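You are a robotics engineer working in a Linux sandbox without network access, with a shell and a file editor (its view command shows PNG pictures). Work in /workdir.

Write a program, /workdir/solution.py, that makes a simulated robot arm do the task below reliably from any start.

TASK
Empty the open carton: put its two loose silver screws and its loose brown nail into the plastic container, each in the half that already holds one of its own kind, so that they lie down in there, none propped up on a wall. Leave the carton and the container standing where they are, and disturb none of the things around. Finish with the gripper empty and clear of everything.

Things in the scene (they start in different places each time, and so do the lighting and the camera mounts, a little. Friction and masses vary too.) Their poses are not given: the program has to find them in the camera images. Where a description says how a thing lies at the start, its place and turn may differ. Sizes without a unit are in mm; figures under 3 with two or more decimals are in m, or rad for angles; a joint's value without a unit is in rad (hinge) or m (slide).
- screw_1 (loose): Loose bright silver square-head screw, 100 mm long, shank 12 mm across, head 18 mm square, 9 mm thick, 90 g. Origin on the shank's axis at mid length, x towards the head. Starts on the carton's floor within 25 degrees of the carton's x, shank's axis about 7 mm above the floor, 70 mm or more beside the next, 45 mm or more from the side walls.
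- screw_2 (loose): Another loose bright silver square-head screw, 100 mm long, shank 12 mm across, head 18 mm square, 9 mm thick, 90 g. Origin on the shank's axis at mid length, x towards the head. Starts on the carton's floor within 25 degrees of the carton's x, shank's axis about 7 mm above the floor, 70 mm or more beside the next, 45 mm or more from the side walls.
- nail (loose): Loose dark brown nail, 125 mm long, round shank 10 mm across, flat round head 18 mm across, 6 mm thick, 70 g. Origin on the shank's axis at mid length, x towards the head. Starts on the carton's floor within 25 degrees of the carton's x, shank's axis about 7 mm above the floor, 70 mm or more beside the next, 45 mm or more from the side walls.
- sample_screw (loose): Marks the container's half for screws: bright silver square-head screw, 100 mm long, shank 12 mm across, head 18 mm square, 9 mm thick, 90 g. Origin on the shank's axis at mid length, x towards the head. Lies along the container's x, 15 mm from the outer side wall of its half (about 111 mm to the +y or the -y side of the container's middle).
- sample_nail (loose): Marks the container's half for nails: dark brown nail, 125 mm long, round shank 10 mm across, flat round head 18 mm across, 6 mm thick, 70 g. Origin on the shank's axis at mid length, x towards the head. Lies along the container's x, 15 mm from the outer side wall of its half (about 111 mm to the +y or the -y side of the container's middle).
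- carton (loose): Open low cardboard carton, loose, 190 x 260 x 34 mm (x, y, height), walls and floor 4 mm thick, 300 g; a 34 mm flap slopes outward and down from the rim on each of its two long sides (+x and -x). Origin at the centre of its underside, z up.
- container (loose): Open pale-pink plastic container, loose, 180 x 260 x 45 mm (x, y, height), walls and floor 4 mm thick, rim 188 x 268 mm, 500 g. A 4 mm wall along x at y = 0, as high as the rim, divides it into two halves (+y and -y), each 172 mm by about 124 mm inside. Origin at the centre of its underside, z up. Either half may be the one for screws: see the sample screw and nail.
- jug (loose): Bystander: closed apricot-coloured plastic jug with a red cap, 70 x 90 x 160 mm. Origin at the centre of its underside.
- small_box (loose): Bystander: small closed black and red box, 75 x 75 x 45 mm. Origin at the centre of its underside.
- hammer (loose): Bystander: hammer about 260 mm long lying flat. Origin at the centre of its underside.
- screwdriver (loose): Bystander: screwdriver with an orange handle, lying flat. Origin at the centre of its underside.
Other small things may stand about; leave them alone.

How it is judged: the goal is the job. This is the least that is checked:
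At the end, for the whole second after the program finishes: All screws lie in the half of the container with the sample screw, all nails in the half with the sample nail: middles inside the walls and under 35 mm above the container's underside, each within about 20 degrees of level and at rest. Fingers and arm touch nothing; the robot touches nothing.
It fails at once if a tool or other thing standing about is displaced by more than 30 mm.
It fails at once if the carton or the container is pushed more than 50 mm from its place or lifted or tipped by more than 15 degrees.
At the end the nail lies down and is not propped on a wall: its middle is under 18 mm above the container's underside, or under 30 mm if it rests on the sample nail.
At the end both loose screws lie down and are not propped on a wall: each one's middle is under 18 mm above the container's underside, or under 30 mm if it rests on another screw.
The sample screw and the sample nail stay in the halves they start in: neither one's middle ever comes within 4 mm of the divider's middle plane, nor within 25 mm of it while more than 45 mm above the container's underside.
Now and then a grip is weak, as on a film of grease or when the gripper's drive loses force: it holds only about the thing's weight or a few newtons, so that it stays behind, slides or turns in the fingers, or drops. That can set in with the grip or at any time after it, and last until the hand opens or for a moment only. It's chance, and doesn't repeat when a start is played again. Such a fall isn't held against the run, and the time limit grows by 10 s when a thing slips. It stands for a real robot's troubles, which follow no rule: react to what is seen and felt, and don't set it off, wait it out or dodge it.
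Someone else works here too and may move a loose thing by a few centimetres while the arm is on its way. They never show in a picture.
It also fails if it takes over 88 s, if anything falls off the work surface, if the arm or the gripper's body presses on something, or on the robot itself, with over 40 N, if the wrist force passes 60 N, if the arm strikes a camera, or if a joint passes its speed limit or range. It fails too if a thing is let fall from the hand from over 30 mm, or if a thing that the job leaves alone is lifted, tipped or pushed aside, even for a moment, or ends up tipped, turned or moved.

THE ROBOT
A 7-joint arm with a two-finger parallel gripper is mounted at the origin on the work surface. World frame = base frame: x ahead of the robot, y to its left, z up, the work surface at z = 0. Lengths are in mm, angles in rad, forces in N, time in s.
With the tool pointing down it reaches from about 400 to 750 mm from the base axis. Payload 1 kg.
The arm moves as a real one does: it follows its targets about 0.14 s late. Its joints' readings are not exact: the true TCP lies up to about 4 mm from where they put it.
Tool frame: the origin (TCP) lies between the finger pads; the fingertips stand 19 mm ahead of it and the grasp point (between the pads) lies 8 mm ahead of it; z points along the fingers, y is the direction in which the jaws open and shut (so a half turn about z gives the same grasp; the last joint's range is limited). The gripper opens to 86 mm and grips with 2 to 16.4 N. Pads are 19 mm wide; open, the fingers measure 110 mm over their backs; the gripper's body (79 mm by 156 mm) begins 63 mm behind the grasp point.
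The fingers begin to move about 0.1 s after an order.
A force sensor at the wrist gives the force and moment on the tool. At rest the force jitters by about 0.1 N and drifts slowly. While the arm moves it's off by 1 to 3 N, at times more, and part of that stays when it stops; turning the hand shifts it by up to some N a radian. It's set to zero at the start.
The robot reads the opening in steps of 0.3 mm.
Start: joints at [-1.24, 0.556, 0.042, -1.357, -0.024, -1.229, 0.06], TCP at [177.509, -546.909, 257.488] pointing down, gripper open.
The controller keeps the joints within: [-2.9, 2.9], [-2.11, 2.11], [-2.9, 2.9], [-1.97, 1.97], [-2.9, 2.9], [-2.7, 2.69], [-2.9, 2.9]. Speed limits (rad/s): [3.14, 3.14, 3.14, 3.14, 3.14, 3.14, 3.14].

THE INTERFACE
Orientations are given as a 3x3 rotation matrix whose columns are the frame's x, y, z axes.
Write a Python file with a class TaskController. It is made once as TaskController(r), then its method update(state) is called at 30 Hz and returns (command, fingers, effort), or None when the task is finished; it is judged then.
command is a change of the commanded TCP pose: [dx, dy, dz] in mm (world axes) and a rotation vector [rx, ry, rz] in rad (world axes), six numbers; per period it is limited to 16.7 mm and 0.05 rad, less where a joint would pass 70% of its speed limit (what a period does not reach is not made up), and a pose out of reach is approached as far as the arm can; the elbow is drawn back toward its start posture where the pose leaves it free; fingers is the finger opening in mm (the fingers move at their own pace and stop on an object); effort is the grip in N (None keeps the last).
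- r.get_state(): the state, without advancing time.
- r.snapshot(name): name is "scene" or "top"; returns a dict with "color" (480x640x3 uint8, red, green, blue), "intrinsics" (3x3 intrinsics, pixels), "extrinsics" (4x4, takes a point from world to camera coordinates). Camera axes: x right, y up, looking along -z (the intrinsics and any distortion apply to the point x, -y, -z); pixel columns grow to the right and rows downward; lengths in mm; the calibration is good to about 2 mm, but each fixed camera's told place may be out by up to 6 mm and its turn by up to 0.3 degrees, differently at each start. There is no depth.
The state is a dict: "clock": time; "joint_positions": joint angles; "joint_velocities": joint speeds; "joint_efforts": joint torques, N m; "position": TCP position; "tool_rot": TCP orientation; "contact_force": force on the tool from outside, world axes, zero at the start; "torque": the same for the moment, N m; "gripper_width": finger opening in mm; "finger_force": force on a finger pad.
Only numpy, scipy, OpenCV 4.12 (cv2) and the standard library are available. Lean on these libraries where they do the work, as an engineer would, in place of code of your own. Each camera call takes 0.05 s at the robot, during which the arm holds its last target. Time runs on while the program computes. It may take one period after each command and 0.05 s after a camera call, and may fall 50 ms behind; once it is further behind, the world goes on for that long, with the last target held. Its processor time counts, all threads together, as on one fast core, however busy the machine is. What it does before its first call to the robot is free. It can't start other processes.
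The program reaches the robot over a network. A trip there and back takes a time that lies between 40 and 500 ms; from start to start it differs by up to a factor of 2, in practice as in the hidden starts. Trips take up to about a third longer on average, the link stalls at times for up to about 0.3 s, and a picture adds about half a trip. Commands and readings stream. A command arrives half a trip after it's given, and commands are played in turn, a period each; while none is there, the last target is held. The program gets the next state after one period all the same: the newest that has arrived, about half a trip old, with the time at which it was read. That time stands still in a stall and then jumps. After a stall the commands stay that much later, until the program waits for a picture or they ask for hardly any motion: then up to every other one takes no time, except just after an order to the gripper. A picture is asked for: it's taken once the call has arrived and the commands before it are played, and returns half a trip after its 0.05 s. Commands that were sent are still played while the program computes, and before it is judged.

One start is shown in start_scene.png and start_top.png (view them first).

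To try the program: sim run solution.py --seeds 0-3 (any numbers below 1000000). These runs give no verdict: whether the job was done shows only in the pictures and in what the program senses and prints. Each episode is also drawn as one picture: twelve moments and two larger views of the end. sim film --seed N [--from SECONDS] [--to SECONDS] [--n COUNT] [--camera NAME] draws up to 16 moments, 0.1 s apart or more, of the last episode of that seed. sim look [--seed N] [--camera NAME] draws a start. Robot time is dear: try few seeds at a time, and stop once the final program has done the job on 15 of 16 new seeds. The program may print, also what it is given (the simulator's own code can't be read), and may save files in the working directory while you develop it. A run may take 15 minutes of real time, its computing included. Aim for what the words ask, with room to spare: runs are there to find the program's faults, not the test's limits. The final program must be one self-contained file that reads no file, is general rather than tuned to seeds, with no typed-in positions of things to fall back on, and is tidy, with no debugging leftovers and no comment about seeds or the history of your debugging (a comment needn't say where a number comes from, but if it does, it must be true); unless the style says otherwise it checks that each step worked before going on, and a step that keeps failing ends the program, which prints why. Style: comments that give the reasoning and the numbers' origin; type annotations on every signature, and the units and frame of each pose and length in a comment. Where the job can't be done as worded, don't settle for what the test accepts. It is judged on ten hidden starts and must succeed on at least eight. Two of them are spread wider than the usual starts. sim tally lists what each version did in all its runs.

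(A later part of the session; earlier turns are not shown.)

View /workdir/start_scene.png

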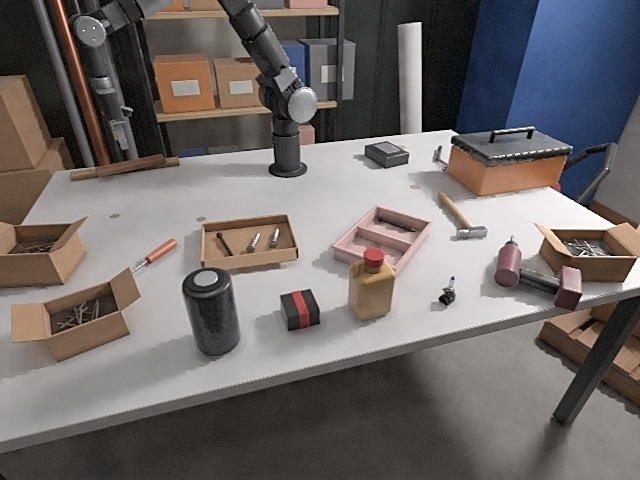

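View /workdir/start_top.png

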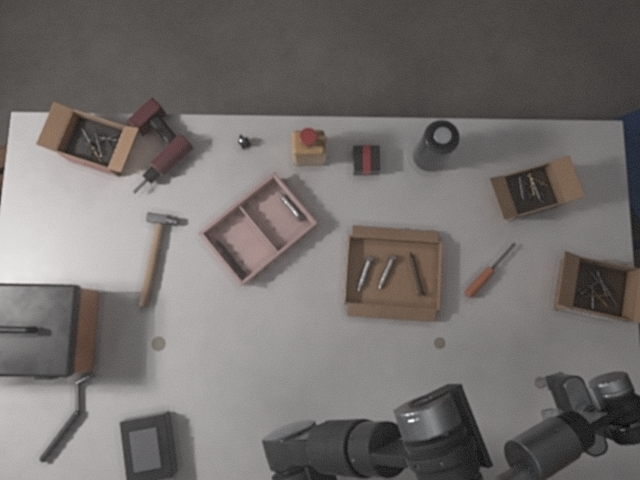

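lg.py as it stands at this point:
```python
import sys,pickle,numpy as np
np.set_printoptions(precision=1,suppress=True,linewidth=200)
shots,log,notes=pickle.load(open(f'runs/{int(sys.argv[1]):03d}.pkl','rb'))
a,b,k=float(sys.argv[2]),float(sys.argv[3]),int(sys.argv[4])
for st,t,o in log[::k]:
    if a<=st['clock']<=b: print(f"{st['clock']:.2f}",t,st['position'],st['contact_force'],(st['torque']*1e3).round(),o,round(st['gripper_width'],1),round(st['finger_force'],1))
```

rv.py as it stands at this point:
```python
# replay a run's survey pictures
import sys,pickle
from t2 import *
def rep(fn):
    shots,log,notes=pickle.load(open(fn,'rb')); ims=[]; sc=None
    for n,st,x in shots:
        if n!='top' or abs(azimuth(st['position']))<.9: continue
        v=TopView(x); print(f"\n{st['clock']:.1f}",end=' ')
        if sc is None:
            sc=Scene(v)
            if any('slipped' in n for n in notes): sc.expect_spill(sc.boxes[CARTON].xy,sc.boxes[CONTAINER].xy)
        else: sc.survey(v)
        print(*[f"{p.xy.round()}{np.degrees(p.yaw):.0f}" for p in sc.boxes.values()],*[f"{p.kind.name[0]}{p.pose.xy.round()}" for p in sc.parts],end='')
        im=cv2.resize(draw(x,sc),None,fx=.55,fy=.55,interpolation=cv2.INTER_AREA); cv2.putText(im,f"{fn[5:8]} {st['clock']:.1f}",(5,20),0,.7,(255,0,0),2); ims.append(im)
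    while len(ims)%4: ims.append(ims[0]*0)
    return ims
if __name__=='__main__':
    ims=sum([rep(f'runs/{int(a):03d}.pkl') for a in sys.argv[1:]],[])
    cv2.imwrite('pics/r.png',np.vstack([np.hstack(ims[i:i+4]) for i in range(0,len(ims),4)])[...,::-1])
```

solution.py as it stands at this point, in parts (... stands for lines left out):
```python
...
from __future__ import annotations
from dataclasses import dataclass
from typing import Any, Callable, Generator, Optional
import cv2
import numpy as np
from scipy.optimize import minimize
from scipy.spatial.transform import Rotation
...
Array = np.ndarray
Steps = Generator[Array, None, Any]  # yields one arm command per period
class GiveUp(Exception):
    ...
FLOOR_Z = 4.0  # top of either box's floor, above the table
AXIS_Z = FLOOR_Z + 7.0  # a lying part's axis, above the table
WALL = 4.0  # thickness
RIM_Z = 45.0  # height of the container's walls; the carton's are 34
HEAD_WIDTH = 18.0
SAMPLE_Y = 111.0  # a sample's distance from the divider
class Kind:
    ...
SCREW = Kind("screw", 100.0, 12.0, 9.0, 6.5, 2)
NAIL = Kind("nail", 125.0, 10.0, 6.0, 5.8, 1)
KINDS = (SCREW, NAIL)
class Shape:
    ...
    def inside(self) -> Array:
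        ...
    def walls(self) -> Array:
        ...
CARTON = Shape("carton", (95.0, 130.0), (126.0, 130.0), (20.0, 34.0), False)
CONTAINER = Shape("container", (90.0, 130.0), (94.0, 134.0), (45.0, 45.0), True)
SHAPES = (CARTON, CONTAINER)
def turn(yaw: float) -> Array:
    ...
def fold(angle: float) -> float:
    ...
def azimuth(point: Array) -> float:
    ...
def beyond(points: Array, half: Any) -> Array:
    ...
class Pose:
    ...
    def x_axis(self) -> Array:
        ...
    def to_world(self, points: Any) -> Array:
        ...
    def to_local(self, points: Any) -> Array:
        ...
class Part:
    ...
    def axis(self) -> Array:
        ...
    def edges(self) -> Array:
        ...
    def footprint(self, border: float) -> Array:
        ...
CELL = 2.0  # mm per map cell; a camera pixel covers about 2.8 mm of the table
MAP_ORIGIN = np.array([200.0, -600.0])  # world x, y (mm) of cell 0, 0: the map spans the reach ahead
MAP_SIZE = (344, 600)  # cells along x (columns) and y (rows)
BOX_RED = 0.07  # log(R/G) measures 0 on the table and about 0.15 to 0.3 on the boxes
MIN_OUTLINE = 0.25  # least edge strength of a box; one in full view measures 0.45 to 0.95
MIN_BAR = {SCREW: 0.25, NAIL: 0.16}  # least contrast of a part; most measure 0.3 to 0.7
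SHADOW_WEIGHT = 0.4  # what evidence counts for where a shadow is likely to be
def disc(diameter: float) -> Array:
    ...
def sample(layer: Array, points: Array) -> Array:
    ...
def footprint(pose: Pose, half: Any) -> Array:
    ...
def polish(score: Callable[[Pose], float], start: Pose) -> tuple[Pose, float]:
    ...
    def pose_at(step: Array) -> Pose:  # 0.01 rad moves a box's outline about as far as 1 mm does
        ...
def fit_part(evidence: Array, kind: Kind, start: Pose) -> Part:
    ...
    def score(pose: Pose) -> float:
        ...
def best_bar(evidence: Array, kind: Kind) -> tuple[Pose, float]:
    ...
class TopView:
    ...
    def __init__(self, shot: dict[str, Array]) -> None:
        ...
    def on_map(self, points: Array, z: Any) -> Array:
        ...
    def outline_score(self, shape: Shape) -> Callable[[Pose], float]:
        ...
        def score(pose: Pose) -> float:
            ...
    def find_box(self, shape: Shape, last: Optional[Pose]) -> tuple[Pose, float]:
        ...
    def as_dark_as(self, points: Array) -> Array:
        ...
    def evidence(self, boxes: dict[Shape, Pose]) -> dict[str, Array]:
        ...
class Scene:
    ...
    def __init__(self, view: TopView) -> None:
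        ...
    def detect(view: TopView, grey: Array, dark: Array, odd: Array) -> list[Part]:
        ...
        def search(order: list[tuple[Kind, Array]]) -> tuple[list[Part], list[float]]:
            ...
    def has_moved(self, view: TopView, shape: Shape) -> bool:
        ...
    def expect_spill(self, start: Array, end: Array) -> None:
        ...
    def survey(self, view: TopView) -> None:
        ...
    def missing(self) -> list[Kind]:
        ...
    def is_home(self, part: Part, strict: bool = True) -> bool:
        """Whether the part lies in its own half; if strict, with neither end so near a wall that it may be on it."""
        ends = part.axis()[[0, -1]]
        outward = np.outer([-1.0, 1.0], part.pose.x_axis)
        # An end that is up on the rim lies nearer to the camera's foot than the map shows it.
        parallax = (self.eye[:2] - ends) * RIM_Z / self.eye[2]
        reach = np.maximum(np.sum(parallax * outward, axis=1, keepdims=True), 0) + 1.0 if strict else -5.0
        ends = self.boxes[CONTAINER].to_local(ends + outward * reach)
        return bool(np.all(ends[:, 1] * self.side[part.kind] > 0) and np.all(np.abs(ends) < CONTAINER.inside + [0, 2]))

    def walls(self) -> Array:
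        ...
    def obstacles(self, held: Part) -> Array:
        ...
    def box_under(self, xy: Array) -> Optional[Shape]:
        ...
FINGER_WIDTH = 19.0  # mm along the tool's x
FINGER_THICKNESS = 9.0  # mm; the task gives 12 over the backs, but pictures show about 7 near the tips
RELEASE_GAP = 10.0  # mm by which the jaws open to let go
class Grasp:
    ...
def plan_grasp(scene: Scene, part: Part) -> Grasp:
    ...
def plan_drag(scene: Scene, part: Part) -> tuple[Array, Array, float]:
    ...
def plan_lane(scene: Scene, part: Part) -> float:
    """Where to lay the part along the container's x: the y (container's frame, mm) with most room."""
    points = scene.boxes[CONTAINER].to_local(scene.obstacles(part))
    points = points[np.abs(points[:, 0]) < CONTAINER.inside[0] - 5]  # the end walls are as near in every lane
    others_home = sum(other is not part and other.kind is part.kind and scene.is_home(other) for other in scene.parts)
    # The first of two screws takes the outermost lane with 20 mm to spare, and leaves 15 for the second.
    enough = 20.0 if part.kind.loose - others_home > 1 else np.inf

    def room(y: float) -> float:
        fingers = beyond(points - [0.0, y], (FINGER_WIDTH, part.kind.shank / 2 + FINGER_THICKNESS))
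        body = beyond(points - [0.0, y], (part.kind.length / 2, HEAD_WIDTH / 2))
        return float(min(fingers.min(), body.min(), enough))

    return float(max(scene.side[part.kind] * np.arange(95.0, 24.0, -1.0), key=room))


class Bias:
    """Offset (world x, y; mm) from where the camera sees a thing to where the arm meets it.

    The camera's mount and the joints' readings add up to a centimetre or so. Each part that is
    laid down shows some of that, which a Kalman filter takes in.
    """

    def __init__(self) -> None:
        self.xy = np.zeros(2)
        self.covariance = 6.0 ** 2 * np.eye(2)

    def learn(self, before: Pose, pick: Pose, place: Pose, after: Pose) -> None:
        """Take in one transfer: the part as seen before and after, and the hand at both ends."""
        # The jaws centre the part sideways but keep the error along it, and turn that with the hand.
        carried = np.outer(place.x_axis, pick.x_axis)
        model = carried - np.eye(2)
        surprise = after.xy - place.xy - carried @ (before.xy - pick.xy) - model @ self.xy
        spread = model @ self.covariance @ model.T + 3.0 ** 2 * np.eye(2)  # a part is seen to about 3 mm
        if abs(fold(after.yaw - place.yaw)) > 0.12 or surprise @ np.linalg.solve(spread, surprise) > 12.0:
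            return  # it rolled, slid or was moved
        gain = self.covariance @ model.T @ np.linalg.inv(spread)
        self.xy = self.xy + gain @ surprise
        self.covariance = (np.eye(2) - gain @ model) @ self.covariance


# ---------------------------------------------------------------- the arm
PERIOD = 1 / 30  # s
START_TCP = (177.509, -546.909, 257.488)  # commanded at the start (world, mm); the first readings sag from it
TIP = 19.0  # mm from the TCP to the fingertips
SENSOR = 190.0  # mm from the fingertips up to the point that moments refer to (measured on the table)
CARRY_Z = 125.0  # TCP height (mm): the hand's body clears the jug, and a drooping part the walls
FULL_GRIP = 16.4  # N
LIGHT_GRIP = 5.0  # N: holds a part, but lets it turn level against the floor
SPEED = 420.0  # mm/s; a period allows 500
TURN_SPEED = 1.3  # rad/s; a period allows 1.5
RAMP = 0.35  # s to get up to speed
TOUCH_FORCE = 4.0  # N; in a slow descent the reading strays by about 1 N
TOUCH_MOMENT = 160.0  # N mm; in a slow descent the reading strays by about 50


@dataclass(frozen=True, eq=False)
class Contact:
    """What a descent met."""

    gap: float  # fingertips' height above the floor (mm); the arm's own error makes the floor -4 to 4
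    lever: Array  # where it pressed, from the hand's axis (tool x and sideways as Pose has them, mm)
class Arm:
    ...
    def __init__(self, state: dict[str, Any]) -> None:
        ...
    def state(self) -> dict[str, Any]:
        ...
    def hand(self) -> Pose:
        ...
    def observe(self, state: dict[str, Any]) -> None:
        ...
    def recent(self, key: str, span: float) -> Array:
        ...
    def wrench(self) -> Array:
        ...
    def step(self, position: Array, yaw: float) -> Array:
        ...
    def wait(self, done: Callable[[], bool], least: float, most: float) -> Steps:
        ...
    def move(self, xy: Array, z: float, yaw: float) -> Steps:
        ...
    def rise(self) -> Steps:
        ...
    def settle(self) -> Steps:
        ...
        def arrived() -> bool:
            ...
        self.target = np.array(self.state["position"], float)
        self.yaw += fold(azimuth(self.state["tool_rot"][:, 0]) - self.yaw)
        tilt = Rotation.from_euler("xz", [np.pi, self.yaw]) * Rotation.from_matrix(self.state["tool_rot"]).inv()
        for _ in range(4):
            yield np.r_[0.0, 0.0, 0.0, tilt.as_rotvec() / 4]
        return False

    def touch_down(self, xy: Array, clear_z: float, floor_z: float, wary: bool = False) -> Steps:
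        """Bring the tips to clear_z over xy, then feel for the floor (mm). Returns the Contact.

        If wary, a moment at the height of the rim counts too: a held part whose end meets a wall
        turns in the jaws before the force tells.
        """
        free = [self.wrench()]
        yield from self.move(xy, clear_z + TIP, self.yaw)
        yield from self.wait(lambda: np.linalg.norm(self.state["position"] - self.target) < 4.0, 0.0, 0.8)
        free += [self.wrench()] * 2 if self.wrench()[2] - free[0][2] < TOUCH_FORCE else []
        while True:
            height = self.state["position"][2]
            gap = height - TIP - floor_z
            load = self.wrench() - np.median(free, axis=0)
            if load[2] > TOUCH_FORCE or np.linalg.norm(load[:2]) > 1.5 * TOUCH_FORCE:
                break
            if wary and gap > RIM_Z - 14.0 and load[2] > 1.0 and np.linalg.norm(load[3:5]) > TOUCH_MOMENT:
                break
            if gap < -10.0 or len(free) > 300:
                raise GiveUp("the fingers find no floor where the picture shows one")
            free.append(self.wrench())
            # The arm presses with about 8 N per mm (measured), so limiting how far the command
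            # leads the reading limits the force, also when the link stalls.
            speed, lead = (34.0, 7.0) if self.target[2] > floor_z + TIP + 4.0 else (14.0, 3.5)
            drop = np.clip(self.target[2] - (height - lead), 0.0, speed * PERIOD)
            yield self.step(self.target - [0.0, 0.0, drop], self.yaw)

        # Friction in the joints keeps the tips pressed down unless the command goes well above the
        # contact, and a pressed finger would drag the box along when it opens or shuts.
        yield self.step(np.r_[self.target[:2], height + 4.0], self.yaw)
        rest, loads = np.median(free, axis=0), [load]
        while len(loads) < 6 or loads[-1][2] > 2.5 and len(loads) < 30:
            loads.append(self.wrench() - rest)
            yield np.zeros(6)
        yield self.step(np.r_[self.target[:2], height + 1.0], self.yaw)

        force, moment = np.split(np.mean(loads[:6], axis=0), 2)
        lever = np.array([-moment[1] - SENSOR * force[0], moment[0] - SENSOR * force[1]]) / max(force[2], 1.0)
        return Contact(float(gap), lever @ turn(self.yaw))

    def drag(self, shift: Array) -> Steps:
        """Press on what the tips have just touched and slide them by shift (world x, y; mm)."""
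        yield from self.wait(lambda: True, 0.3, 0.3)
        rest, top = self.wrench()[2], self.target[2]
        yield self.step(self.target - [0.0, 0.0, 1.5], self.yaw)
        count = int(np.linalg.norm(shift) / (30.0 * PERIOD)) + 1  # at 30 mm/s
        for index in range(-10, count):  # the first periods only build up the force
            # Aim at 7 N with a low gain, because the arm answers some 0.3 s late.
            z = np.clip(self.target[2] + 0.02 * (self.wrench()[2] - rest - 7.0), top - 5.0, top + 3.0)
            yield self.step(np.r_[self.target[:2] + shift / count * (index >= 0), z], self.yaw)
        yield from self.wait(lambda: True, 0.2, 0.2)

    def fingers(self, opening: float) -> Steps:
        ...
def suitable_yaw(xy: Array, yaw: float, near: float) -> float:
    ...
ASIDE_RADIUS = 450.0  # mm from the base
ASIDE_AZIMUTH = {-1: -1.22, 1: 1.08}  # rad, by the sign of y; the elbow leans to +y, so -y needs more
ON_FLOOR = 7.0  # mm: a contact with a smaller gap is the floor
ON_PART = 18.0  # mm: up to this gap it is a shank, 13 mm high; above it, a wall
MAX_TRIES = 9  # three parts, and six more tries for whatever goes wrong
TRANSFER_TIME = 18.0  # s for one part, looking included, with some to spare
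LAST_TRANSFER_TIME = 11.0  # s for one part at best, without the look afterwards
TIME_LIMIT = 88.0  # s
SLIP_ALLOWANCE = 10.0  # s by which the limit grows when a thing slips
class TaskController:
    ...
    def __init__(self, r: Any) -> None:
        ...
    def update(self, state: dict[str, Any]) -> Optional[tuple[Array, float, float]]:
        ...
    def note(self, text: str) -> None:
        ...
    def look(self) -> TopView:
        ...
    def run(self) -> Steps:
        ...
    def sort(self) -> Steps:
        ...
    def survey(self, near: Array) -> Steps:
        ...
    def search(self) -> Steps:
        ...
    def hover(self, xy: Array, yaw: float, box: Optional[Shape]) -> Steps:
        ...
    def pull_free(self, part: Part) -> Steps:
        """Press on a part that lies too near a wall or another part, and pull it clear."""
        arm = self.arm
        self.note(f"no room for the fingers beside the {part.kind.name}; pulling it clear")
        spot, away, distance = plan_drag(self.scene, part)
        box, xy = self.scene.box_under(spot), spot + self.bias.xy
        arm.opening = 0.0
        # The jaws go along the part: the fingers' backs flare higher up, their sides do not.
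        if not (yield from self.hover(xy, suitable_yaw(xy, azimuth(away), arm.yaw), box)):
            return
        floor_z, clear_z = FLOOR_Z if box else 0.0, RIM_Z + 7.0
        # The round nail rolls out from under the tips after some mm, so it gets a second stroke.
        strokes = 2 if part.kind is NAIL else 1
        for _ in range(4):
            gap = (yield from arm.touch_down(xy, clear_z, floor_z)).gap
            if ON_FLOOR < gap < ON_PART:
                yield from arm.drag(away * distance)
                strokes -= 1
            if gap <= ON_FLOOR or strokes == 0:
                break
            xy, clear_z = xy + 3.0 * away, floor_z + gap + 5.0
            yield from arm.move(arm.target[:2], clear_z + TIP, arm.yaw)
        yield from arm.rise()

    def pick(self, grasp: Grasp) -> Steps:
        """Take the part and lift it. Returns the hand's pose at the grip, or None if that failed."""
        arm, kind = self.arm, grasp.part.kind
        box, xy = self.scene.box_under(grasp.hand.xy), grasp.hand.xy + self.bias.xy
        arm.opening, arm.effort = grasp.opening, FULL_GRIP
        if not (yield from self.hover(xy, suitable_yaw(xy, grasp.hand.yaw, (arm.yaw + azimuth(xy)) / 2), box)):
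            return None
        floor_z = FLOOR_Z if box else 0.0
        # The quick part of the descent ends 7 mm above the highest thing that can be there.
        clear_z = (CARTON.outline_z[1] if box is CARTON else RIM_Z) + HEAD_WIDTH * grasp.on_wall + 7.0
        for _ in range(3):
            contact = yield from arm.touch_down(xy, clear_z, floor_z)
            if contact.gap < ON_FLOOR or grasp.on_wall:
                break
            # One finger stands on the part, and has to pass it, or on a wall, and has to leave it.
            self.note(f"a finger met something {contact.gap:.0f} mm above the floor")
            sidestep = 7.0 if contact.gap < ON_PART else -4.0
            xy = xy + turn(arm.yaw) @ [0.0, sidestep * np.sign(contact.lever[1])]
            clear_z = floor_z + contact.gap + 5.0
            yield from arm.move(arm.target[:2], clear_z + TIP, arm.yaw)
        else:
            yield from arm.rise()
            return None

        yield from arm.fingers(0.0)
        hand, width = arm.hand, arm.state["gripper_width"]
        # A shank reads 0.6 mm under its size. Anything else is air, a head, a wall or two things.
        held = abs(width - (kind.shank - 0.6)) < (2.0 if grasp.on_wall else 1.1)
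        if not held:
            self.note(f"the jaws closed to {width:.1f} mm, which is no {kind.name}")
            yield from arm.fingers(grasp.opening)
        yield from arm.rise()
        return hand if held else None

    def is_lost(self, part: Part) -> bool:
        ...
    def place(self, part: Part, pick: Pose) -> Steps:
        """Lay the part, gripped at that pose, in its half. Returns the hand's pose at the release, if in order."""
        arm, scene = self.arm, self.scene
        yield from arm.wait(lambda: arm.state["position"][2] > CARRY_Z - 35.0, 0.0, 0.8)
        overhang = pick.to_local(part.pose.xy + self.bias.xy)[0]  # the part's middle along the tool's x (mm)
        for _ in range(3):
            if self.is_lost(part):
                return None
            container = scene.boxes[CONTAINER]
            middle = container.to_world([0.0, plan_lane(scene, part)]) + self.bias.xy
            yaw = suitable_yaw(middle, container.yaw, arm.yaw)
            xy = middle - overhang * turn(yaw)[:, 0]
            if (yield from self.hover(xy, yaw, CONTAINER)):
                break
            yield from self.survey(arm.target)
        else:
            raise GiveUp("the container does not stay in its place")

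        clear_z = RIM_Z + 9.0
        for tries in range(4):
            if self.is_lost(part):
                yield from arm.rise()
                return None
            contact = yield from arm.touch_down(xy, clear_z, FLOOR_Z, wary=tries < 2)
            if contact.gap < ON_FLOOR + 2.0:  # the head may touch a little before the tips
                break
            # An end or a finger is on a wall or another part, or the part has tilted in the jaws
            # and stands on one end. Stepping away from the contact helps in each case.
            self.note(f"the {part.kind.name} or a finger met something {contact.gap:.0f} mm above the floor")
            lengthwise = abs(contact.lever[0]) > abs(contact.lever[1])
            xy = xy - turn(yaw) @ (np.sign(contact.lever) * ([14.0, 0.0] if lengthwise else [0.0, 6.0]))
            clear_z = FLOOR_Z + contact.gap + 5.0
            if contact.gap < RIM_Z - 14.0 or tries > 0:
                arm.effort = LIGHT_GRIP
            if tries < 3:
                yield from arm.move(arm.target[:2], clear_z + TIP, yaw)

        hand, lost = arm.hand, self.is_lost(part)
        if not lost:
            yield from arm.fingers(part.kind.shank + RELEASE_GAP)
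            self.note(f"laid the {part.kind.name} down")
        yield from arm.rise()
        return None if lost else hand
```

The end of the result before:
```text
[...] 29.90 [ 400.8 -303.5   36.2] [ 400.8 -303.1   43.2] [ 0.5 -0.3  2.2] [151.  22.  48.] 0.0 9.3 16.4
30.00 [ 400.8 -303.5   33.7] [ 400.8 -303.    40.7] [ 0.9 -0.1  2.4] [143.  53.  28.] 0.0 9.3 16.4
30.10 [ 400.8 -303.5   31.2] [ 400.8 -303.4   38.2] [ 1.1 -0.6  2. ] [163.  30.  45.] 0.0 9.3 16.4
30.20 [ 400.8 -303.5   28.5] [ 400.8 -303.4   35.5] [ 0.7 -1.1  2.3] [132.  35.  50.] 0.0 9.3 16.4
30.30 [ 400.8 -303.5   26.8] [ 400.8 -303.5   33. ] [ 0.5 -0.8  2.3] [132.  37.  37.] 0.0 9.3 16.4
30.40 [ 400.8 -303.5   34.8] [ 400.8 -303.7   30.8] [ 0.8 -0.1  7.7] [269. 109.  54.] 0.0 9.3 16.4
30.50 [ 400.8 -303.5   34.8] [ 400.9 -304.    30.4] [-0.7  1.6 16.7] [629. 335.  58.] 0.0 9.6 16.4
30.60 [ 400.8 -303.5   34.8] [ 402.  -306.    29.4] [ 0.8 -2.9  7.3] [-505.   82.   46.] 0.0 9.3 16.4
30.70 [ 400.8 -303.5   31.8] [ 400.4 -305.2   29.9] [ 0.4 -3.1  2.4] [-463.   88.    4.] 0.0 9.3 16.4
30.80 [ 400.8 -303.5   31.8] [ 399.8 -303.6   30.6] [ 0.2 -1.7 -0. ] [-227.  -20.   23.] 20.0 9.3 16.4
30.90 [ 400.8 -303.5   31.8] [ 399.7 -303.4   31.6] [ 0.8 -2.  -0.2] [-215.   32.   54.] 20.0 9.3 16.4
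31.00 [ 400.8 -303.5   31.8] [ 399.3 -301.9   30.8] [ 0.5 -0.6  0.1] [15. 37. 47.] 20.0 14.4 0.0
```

```bash
cd /workdir; python3 - <<'E'
exec(open('ed.py').read())
between("    def touch_down(","    def drag(",'''    def touch_down(self, xy: Array, clear_z: float, floor_z: float, wary: bool = False) -> Steps:
        """Bring the tips to clear_z over xy, then feel for the floor (world, mm). Returns the Contact.

        If wary, a light load off the hand's axis near the height of the rim counts too: a held
        part whose end meets a wall turns in the jaws at only about 2 N.
        """
        readings = [self.wrench()]
        yield from self.move(xy, clear_z + TIP, self.yaw)
        yield from self.wait(lambda: np.linalg.norm(self.state["position"] - self.target) < 4.0, 0.0, 0.8)
        while True:
            height = self.state["position"][2]
            gap = height - TIP - floor_z
            rest = np.median(readings[:max(len(readings) - 4, 1)], axis=0)
            readings.append(self.wrench())
            load, smooth = readings[-1] - rest, np.mean(readings[-4:], axis=0) - rest
            if load[2] > TOUCH_FORCE or np.linalg.norm(load[:2]) > 1.5 * TOUCH_FORCE:
                break
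            if wary and gap > 25.0 and len(readings) > 8 and smooth[2] > 1.3 and abs(self.lever(smooth)[0]) > 40.0:
                break
            if gap < -10.0 or len(readings) > 300:
                raise GiveUp("the fingers find no floor where the picture shows one")
            # The arm presses with about 8 N per mm (measured), so limiting how far the command
            # leads the reading limits the force, also when the link stalls.
            speed, lead = (34.0, 7.0) if self.target[2] > floor_z + TIP + 4.0 else (14.0, 3.5)
            drop = np.clip(self.target[2] - (height - lead), 0.0, speed * PERIOD)
            yield self.step(self.target - [0.0, 0.0, drop], self.yaw)

        # Friction in the joints keeps the tips pressed down unless the command goes well above the
        # contact, and a pressed finger would drag the box along when it opens or shuts.
        loads = [load]
        while len(loads) < 6 or loads[-1][2] > 2.5 and len(loads) < 30:
            yield self.step(np.r_[self.target[:2], height + 4.0 + 0.3 * max(len(loads) - 9, 0)], self.yaw)
            loads.append(self.wrench() - rest)
        yield self.step(np.r_[self.target[:2], height + 1.0], self.yaw)
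        return Contact(float(gap), self.lever(np.mean(loads[:6], axis=0)))

    def lever(self, load: Array) -> Array:
        """Where at the level of the tips an upward load (as from wrench) acts, in the hand's Pose (mm)."""
        force, moment = load[:3], load[3:]
        offset = np.array([-moment[1] - SENSOR * force[0], moment[0] - SENSOR * force[1]]) / max(force[2], 1.0)
        return offset @ turn(self.yaw)

    def lift_tips(self, z: float) -> Steps:
        """Raise the tips a little, to z (mm), and wait for that, so that a sidestep drags nothing."""
        yield from self.move(self.target[:2], z + TIP, self.yaw)
        yield from self.wait(lambda: self.state["position"][2] > z + TIP - 3.0, 0.0, 0.8)

''')
rep("TOUCH_MOMENT = 160.0  # N mm; in a slow descent the reading strays by about 50\n","")
rep("from the hand's axis (tool x and sideways as Pose has them, mm)","in the hand's Pose (mm)")
s=s.replace("yield from arm.move(arm.target[:2], clear_z + TIP, arm.yaw)","yield from arm.lift_tips(clear_z)").replace("yield from arm.move(arm.target[:2], clear_z + TIP, yaw)","yield from arm.lift_tips(clear_z)")
s=s.replace("contact.gap + 5.0","contact.gap + 7.0").replace("floor_z + gap + 5.0","floor_z + gap + 7.0")
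rep("keepdims=True), 0) + 1.0 if strict","keepdims=True), 0) + 4.0 if strict")
rep("([14.0, 0.0] if lengthwise","([18.0, 0.0] if lengthwise")
save()
E
cat solution.py tail.py > dev.py; sim run dev.py --seeds 200-205 | grep -v "touch gap [123]\."
```

```text
seed 200: ran (45.29 s, 0.73 s of it while the program computed)
  peaks (forces smoothed over 0.04 s; joint_speed as a share of its limit): {'wrist_N': 11.94, 'joint_speed': 0.26}
  printed:
          pick screw at [580.9  91.1] open 57.0 margin 22 wall False bias [0. 0.]
          touch gap 4.6 lever [ 4.6 -3.4] w 11.4
    [ 11.9 s] laid the screw down
          pick screw at [632.7 171.4] open 30.0 margin 9 wall False bias [5.  2.3]
    [ 26.2 s] laid the screw down
          pick nail at [661.5 200. ] open 52.0 margin 20 wall False bias [5.2 5.7]
    [ 41.3 s] laid the nail down
    [ 43.6 s] done: both screws and the nail lie in their halves
    runs/021.pkl
seed 201: ran (44.98 s, 0.72 s of it while the program computed)
  peaks (forces smoothed over 0.04 s; joint_speed as a share of its limit): {'wrist_N': 13.89, 'joint_speed': 0.59}
  printed:
          pick screw at [512.6 172.8] open 60.0 margin 24 wall False bias [0. 0.]
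          touch gap 4.7 lever [-0.1 -3.9] w 11.4
    [ 12.8 s] laid the screw down
          pick screw at [561.7 120.5] open 48.0 margin 18 wall False bias [ 0.5 -4.2]
          touch gap 4.0 lever [9.9 9.5] w 11.4
    [ 27.0 s] laid the screw down
          pick nail at [420.8 165.6] open 46.0 margin 18 wall False bias [-0.3 -5. ]
    [ 41.4 s] laid the nail down
    [ 43.3 s] done: both screws and the nail lie in their halves
    runs/020.pkl
seed 202: ran (46.93 s, 0.71 s of it while the program computed)
  peaks (forces smoothed over 0.04 s; joint_speed as a share of its limit): {'wrist_N': 17.03, 'joint_speed': 0.6}
  printed:
          pick screw at [564.  203.4] open 57.0 margin 22 wall False bias [0. 0.]
    [ 13.7 s] laid the screw down
          pick nail at [479.7 208. ] open 46.0 margin 17 wall False bias [-0.9 -1.6]
          touch gap 4.3 lever [-1.1  3.3] w 9.3
    [ 28.1 s] laid the nail down
          pick screw at [628.5 182.3] open 48.0 margin 17 wall False bias [-6.  -0.3]
          touch gap 7.5 lever [-13.   -0.6] w 11.4
    [ 43.4 s] laid the screw down
    [ 45.2 s] done: both screws and the nail lie in their halves
    runs/022.pkl
seed 203: ran (46.94 s, 0.71 s of it while the program computed)
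  peaks (forces smoothed over 0.04 s; joint_speed as a share of its limit): {'wrist_N': 15.81, 'joint_speed': 0.51}
  printed:
          pick screw at [594.9 294. ] open 54.0 margin 20 wall False bias [0. 0.]
          touch gap 4.2 lever [ 4.1 -0.8] w 11.4
    [ 13.5 s] laid the screw down
          pick nail at [532.  253.8] open 46.0 margin 17 wall False bias [ 0.8 -9.9]
    [ 28.1 s] laid the nail down
          pick screw at [471.3 269.6] open 60.0 margin 24 wall False bias [ 3.7 -8.1]
    [ 42.9 s] laid the screw down
    [ 45.2 s] done: both screws and the nail lie in their halves
    runs/023.pkl
seed 204: ran (45.67 s, 0.68 s of it while the program computed)
  peaks (forces smoothed over 0.04 s; joint_speed as a share of its limit): {'wrist_N': 13.82, 'joint_speed': 0.54}
  printed:
          pick nail at [505.8 195.5] open 52.0 margin 21 wall False bias [0. 0.]
    [ 12.7 s] laid the nail down
          pick screw at [553.1 146.3] open 48.0 margin 18 wall False bias [-1.3  3.9]
          touch gap 6.9 lever [-19.3  -3.1] w 11.4
    [ 27.0 s] laid the screw down
          pick screw at [472.6 273.5] open 45.0 margin 16 wall False bias [-1.9  3.1]
    [ 41.9 s] laid the screw down
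    [ 43.9 s] done: both screws and the nail lie in their halves
    runs/024.pkl
seed 205: ran (47.39 s, 0.71 s of it while the program computed)
  peaks (forces smoothed over 0.04 s; joint_speed as a share of its limit): {'wrist_N': 14.57, 'joint_speed': 0.51}
  printed:
          pick nail at [483.3 182.5] open 58.0 margin 24 wall False bias [0. 0.]
          touch gap 6.1 lever [0.4 5.1] w 9.3
    [ 13.3 s] laid the nail down
          pick screw at [533.8 126. ] open 45.0 margin 16 wall False bias [-3.  -1.3]
    [ 28.2 s] laid the screw down
          pick screw at [555.2  74.4] open 48.0 margin 18 wall False bias [-2.1 -3.3]
    [ 43.3 s] laid the screw down
    [ 45.7 s] done: both screws and the nail lie in their halves
    runs/025.pkl
seed 200 drawn, picture: /workdir/pics/film_68_200.png
seed 201 drawn, picture: /workdir/pics/film_68_201.png
seed 202 drawn, picture: /workdir/pics/film_68_202.png
seed 203 drawn, picture: /workdir/pics/film_68_203.png
seed 204 drawn, picture: /workdir/pics/film_68_204.png
seed 205 drawn, picture: /workdir/pics/film_68_205.png
6 run
```

```bash
cd /workdir; cat > gh.py <<'E'
import sys,pickle,numpy as np
for a in sys.argv[1:]:
    shots,log,notes=pickle.load(open(f'runs/{int(a):03d}.pkl','rb')); out=[]
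    z=np.array([l[0]['position'][2] for l in log]); w=np.array([l[0]['gripper_width'] for l in log]); o=np.array([l[2] for l in log]); f=np.array([l[0]['contact_force'][2] for l in log])
    for i in range(1,len(log)):
        if o[i]==0 and o[i-1]>0 and z[i]<50:
            j=i+np.argmax(w[i:]<12); out.append(f"{z[j]-z[i-30:i].min():.1f}/{z[j+4]-z[i-30:i].min():.1f}/{f[i+6:j].max(initial=0):.0f}N")
    print(a,*out)
E
python3 gh.py 20 21 22 23 24 25; python3 rv.py 20 21 22 23 24 25 | sed 's/[a-z]*:0\.[0-9]* //g'; python3 lg.py 22 34.5 37 2
```

View /workdir/pics/r.png

```text
20 3.2/3.1/1N 2.5/2.6/1N 0.8/1.0/1N
21 3.2/3.0/1N 1.6/1.3/1N 1.1/1.3/1N
22 2.0/2.2/1N 2.8/2.9/1N 3.6/3.6/1N
23 2.4/2.5/1N 1.3/1.2/2N 2.4/2.6/1N
24 1.7/2.1/2N 2.4/2.6/1N 1.5/1.8/1N
25 1.7/1.9/1N 1.9/2.0/1N 2.4/2.6/1N

0.1 [494. 153.]77 [ 505. -237.]12 s[507. 169.] s[565. 126.] n[421. 171.]
15.7 [494. 153.]77 [ 505. -237.]12 s[565. 126.] s[ 488. -163.] n[421. 171.]
29.9 [494. 153.]77 [ 505. -237.]12 s[ 489. -163.] s[ 497. -200.] n[421. 171.]
43.5 [494. 153.]77 [ 505. -236.]11 s[ 488. -163.] s[ 497. -200.] n[ 522. -288.]
0.1 [608. 155.]139 [ 539. -182.]101 s[627. 174.] s[586.  87.] n[667. 198.]
14.7 [607. 155.]139 [ 539. -182.]101 s[627. 174.] s[ 465. -201.] n[667. 198.]
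29.4 [607. 155.]139 [ 539. -182.]101 s[ 503. -194.] s[ 465. -202.] n[667. 198.]
43.8 [607. 155.]139 [ 539. -182.]101 s[ 503. -193.] s[ 465. -201.] n[ 588. -170.]
0.1 [556. 208.]81 [ 446. -238.]25 s[567. 198.] s[629. 189.] n[482. 212.]
16.4 [556. 208.]81 [ 446. -238.]25 s[ 418. -173.] s[629. 189.] n[482. 213.]
31.4 [556. 208.]81 [ 446. -238.]25 s[ 417. -173.] s[629. 189.] n[ 479. -284.]
45.4 [556. 208.]81 [ 446. -238.]24 s[ 418. -173.] s[ 424. -206.] n[ 478. -284.]
0.1 [528. 274.]107 [497. -63.]10 s[470. 276.] s[600. 290.] n[529. 259.]
16.2 [528. 274.]107 [497. -63.]10 s[ 516. -118.] s[470. 276.] n[529. 259.]
30.5 [528. 275.]107 [497. -63.]10 s[ 516. -118.] s[470. 276.] n[482. -14.]
45.4 [528. 275.]107 [497. -63.]10 s[ 517. -117.] s[495. -88.] n[481. -14.]
0.1 [501. 200.]33 [ 488. -266.]112 s[467. 270.] s[560. 149.] n[501. 192.]
15.9 [501. 200.]33 [ 488. -267.]112 s[467. 270.] s[559. 149.] n[ 440. -292.]
30.2 [501. 200.]33 [ 488. -267.]112 s[467. 270.] s[ 553. -237.] n[ 440. -292.]
44.2 [501. 200.]33 [ 488. -266.]112 s[ 519. -253.] s[ 553. -238.] n[ 440. -292.]
0.1 [521. 141.]26 [ 596. -242.]157 s[548.  71.] s[539. 130.] n[478. 180.]
16.9 [521. 141.]26 [ 596. -242.]157 s[548.  71.] s[539. 130.] n[ 577. -288.]
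31.4 [521. 141.]26 [ 596. -242.]157 s[549.  72.] s[ 620. -174.] n[ 577. -288.]
45.9 [521. 141.]26 [ 596. -242.]157 s[ 605. -208.] s[ 620. -175.] n[ 577. -288.]34.52 [622.5 182.   53.3] [624.3 182.5  60.3] [-0.2 -2.2  1.2] [ 22.  12. -36.] 48.0 48.0 0.0
34.59 [622.5 182.   51. ] [623.7 182.4  57.8] [ 0.3 -2.2  1. ] [ 37.  -8. -27.] 48.0 48.0 0.0
34.66 [622.5 182.   48.8] [622.5 182.2  55.3] [-0.2 -2.7  1. ] [ 21.  29. -25.] 48.0 48.0 0.0
34.73 [622.5 182.   47.3] [622.4 182.1  54.3] [-0.4 -2.5  1. ] [ 20.  23. -26.] 48.0 48.0 0.0
34.79 [622.5 182.   46.5] [622.9 182.1  53.5] [-0.1 -2.6  1.3] [ 18.  -5. -28.] 48.0 48.0 0.0
34.86 [622.5 182.   44.5] [622.6 182.1  51.4] [-0.4 -2.4  0.5] [ 11.  15. -20.] 48.0 48.0 0.0
34.92 [622.5 182.   42.2] [622.4 182.1  49.1] [-1.  -2.2  0.3] [ 27.  11. -24.] 48.0 48.0 0.0
34.99 [622.5 182.   40.4] [622.1 182.   47.4] [-0.9 -2.3  0.7] [ 11.  25. -20.] 48.0 48.0 0.0
35.06 [622.5 182.   39.3] [622.4 182.   46.3] [-0.5 -2.5  0.6] [ 16.  15. -32.] 48.0 48.0 0.0
35.12 [622.5 182.   37.6] [622.4 182.   44.6] [-0.6 -2.4  1.2] [ 28.   3. -23.] 48.0 48.0 0.0
35.19 [622.5 182.   35.4] [622.2 182.   42.4] [-0.7 -2.3  0.8] [ 19.  14. -28.] 48.0 48.0 0.0
35.26 [622.5 182.   33.4] [622.  182.   40.4] [-0.5 -2.7  0.8] [ 29.  26. -32.] 48.0 48.0 0.0
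35.33 [622.5 182.   32.1] [622.1 182.   39.1] [-0.7 -2.7  1. ] [ 21.   5. -28.] 48.0 48.0 0.0
35.39 [622.5 182.   30.6] [622.3 182.   37.6] [-0.1 -2.4  1.4] [ 21. -10. -23.] 48.0 48.0 0.0
35.46 [622.5 182.   28.4] [622.1 182.   35.4] [-0.1 -2.9  0.6] [ 16.  15. -28.] 48.0 48.0 0.0
35.52 [622.5 182.   26.4] [621.9 181.9  33.4] [-0.4 -2.9  1.2] [ 13.  11. -24.] 48.0 48.0 0.0
35.59 [622.5 182.   26.4] [621.9 181.9  31.9] [-0.1 -2.4  1.1] [ 22.   8. -31.] 48.0 48.0 0.0
35.66 [622.5 182.   26.4] [622.1 181.9  30.4] [-0.3 -2.8  1.2] [ 27.  11. -21.] 48.0 48.0 0.0
35.73 [622.5 182.   25.5] [622.  181.9  28.4] [-0.7 -2.6  0.6] [ 18.  16. -27.] 48.0 48.0 0.0
35.79 [622.5 182.   24.5] [621.5 181.8  26.5] [-0.4 -2.5  0.2] [ 23.  16. -27.] 48.0 48.0 0.0
35.86 [622.5 182.   23.6] [621.4 181.8  25.8] [-0.4 -2.3  0.3] [ 11.  12. -27.] 48.0 48.0 0.0
35.92 [622.5 182.   22.7] [621.6 181.8  25.8] [ 0.1 -2.1  1. ] [ 22.   8. -27.] 48.0 48.0 0.0
35.99 [622.5 182.   22. ] [621.6 181.7  25.5] [-0.6 -2.4  3.5] [ 23.  97. -35.] 48.0 48.0 1.1
36.06 [622.5 182.   29.4] [621.6 181.8  25.4] [-2.  -2.4  6.9] [ 13. 167. -32.] 48.0 48.0 2.9
36.12 [622.5 182.   29.4] [621.7 181.8  25.3] [-2.8 -2.6  9.7] [  3. 367. -42.] 48.0 48.0 4.3
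36.19 [622.5 182.   29.4] [621.7 181.8  25.3] [-3.7 -2.7 11.4] [-36. 470. -45.] 48.0 48.0 5.2
36.26 [622.5 182.   29.4] [621.7 181.8  25.3] [-3.1 -2.6  9.7] [-42. 363. -51.] 48.0 48.0 4.3
36.33 [622.5 182.   29.7] [621.7 181.8  25.4] [-2.  -2.6  7.7] [  7. 197. -33.] 48.0 48.0 3.3
36.39 [622.5 182.   30.3] [621.7 181.7  25.4] [-1.3 -2.5  6.5] [ -1.  85. -33.] 48.0 48.0 2.7
36.46 [622.5 182.   30.9] [621.7 181.8  25.4] [-0.9 -2.2  5.8] [  7.  58. -36.] 48.0 48.0 2.3
36.52 [622.5 182.   31.5] [621.6 181.7  25.5] [-0.7 -2.4  4.9] [ 19.  -9. -36.] 48.0 48.0 1.9
36.59 [622.5 182.   32.1] [621.6 181.7  25.5] [ 0.  -2.6  3.9] [ 16. -88. -34.] 48.0 48.0 1.4
36.66 [622.5 182.   26.4] [621.6 181.8  25.6] [ 1.1 -2.4  1.9] [  35. -202.  -29.] 48.0 48.0 0.5
36.73 [622.5 182.   26.4] [619.9 181.4  25.9] [-0.7 -2.3  0.2] [ -8.  71. -37.] 0.0 48.0 0.0
36.79 [622.5 182.   26.4] [620.4 181.7  27.3] [-0.1 -1.8  0.4] [ 22.  -1. -28.] 0.0 48.0 0.0
36.86 [622.5 182.   26.4] [621.4 181.9  29.1] [-0.3 -2.7  1.6] [ 12.  -2. -51.] 0.0 48.0 0.0
36.92 [622.5 182.   26.4] [621.8 181.8  28.5] [-0.3 -3.   0.2] [ 29.  10. -44.] 0.0 46.8 0.0
36.99 [622.5 182.   26.4] [621.9 181.8  28.3] [-1.2 -2.7  0.3] [  3.  49. -37.] 0.0 38.1 0.0
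```

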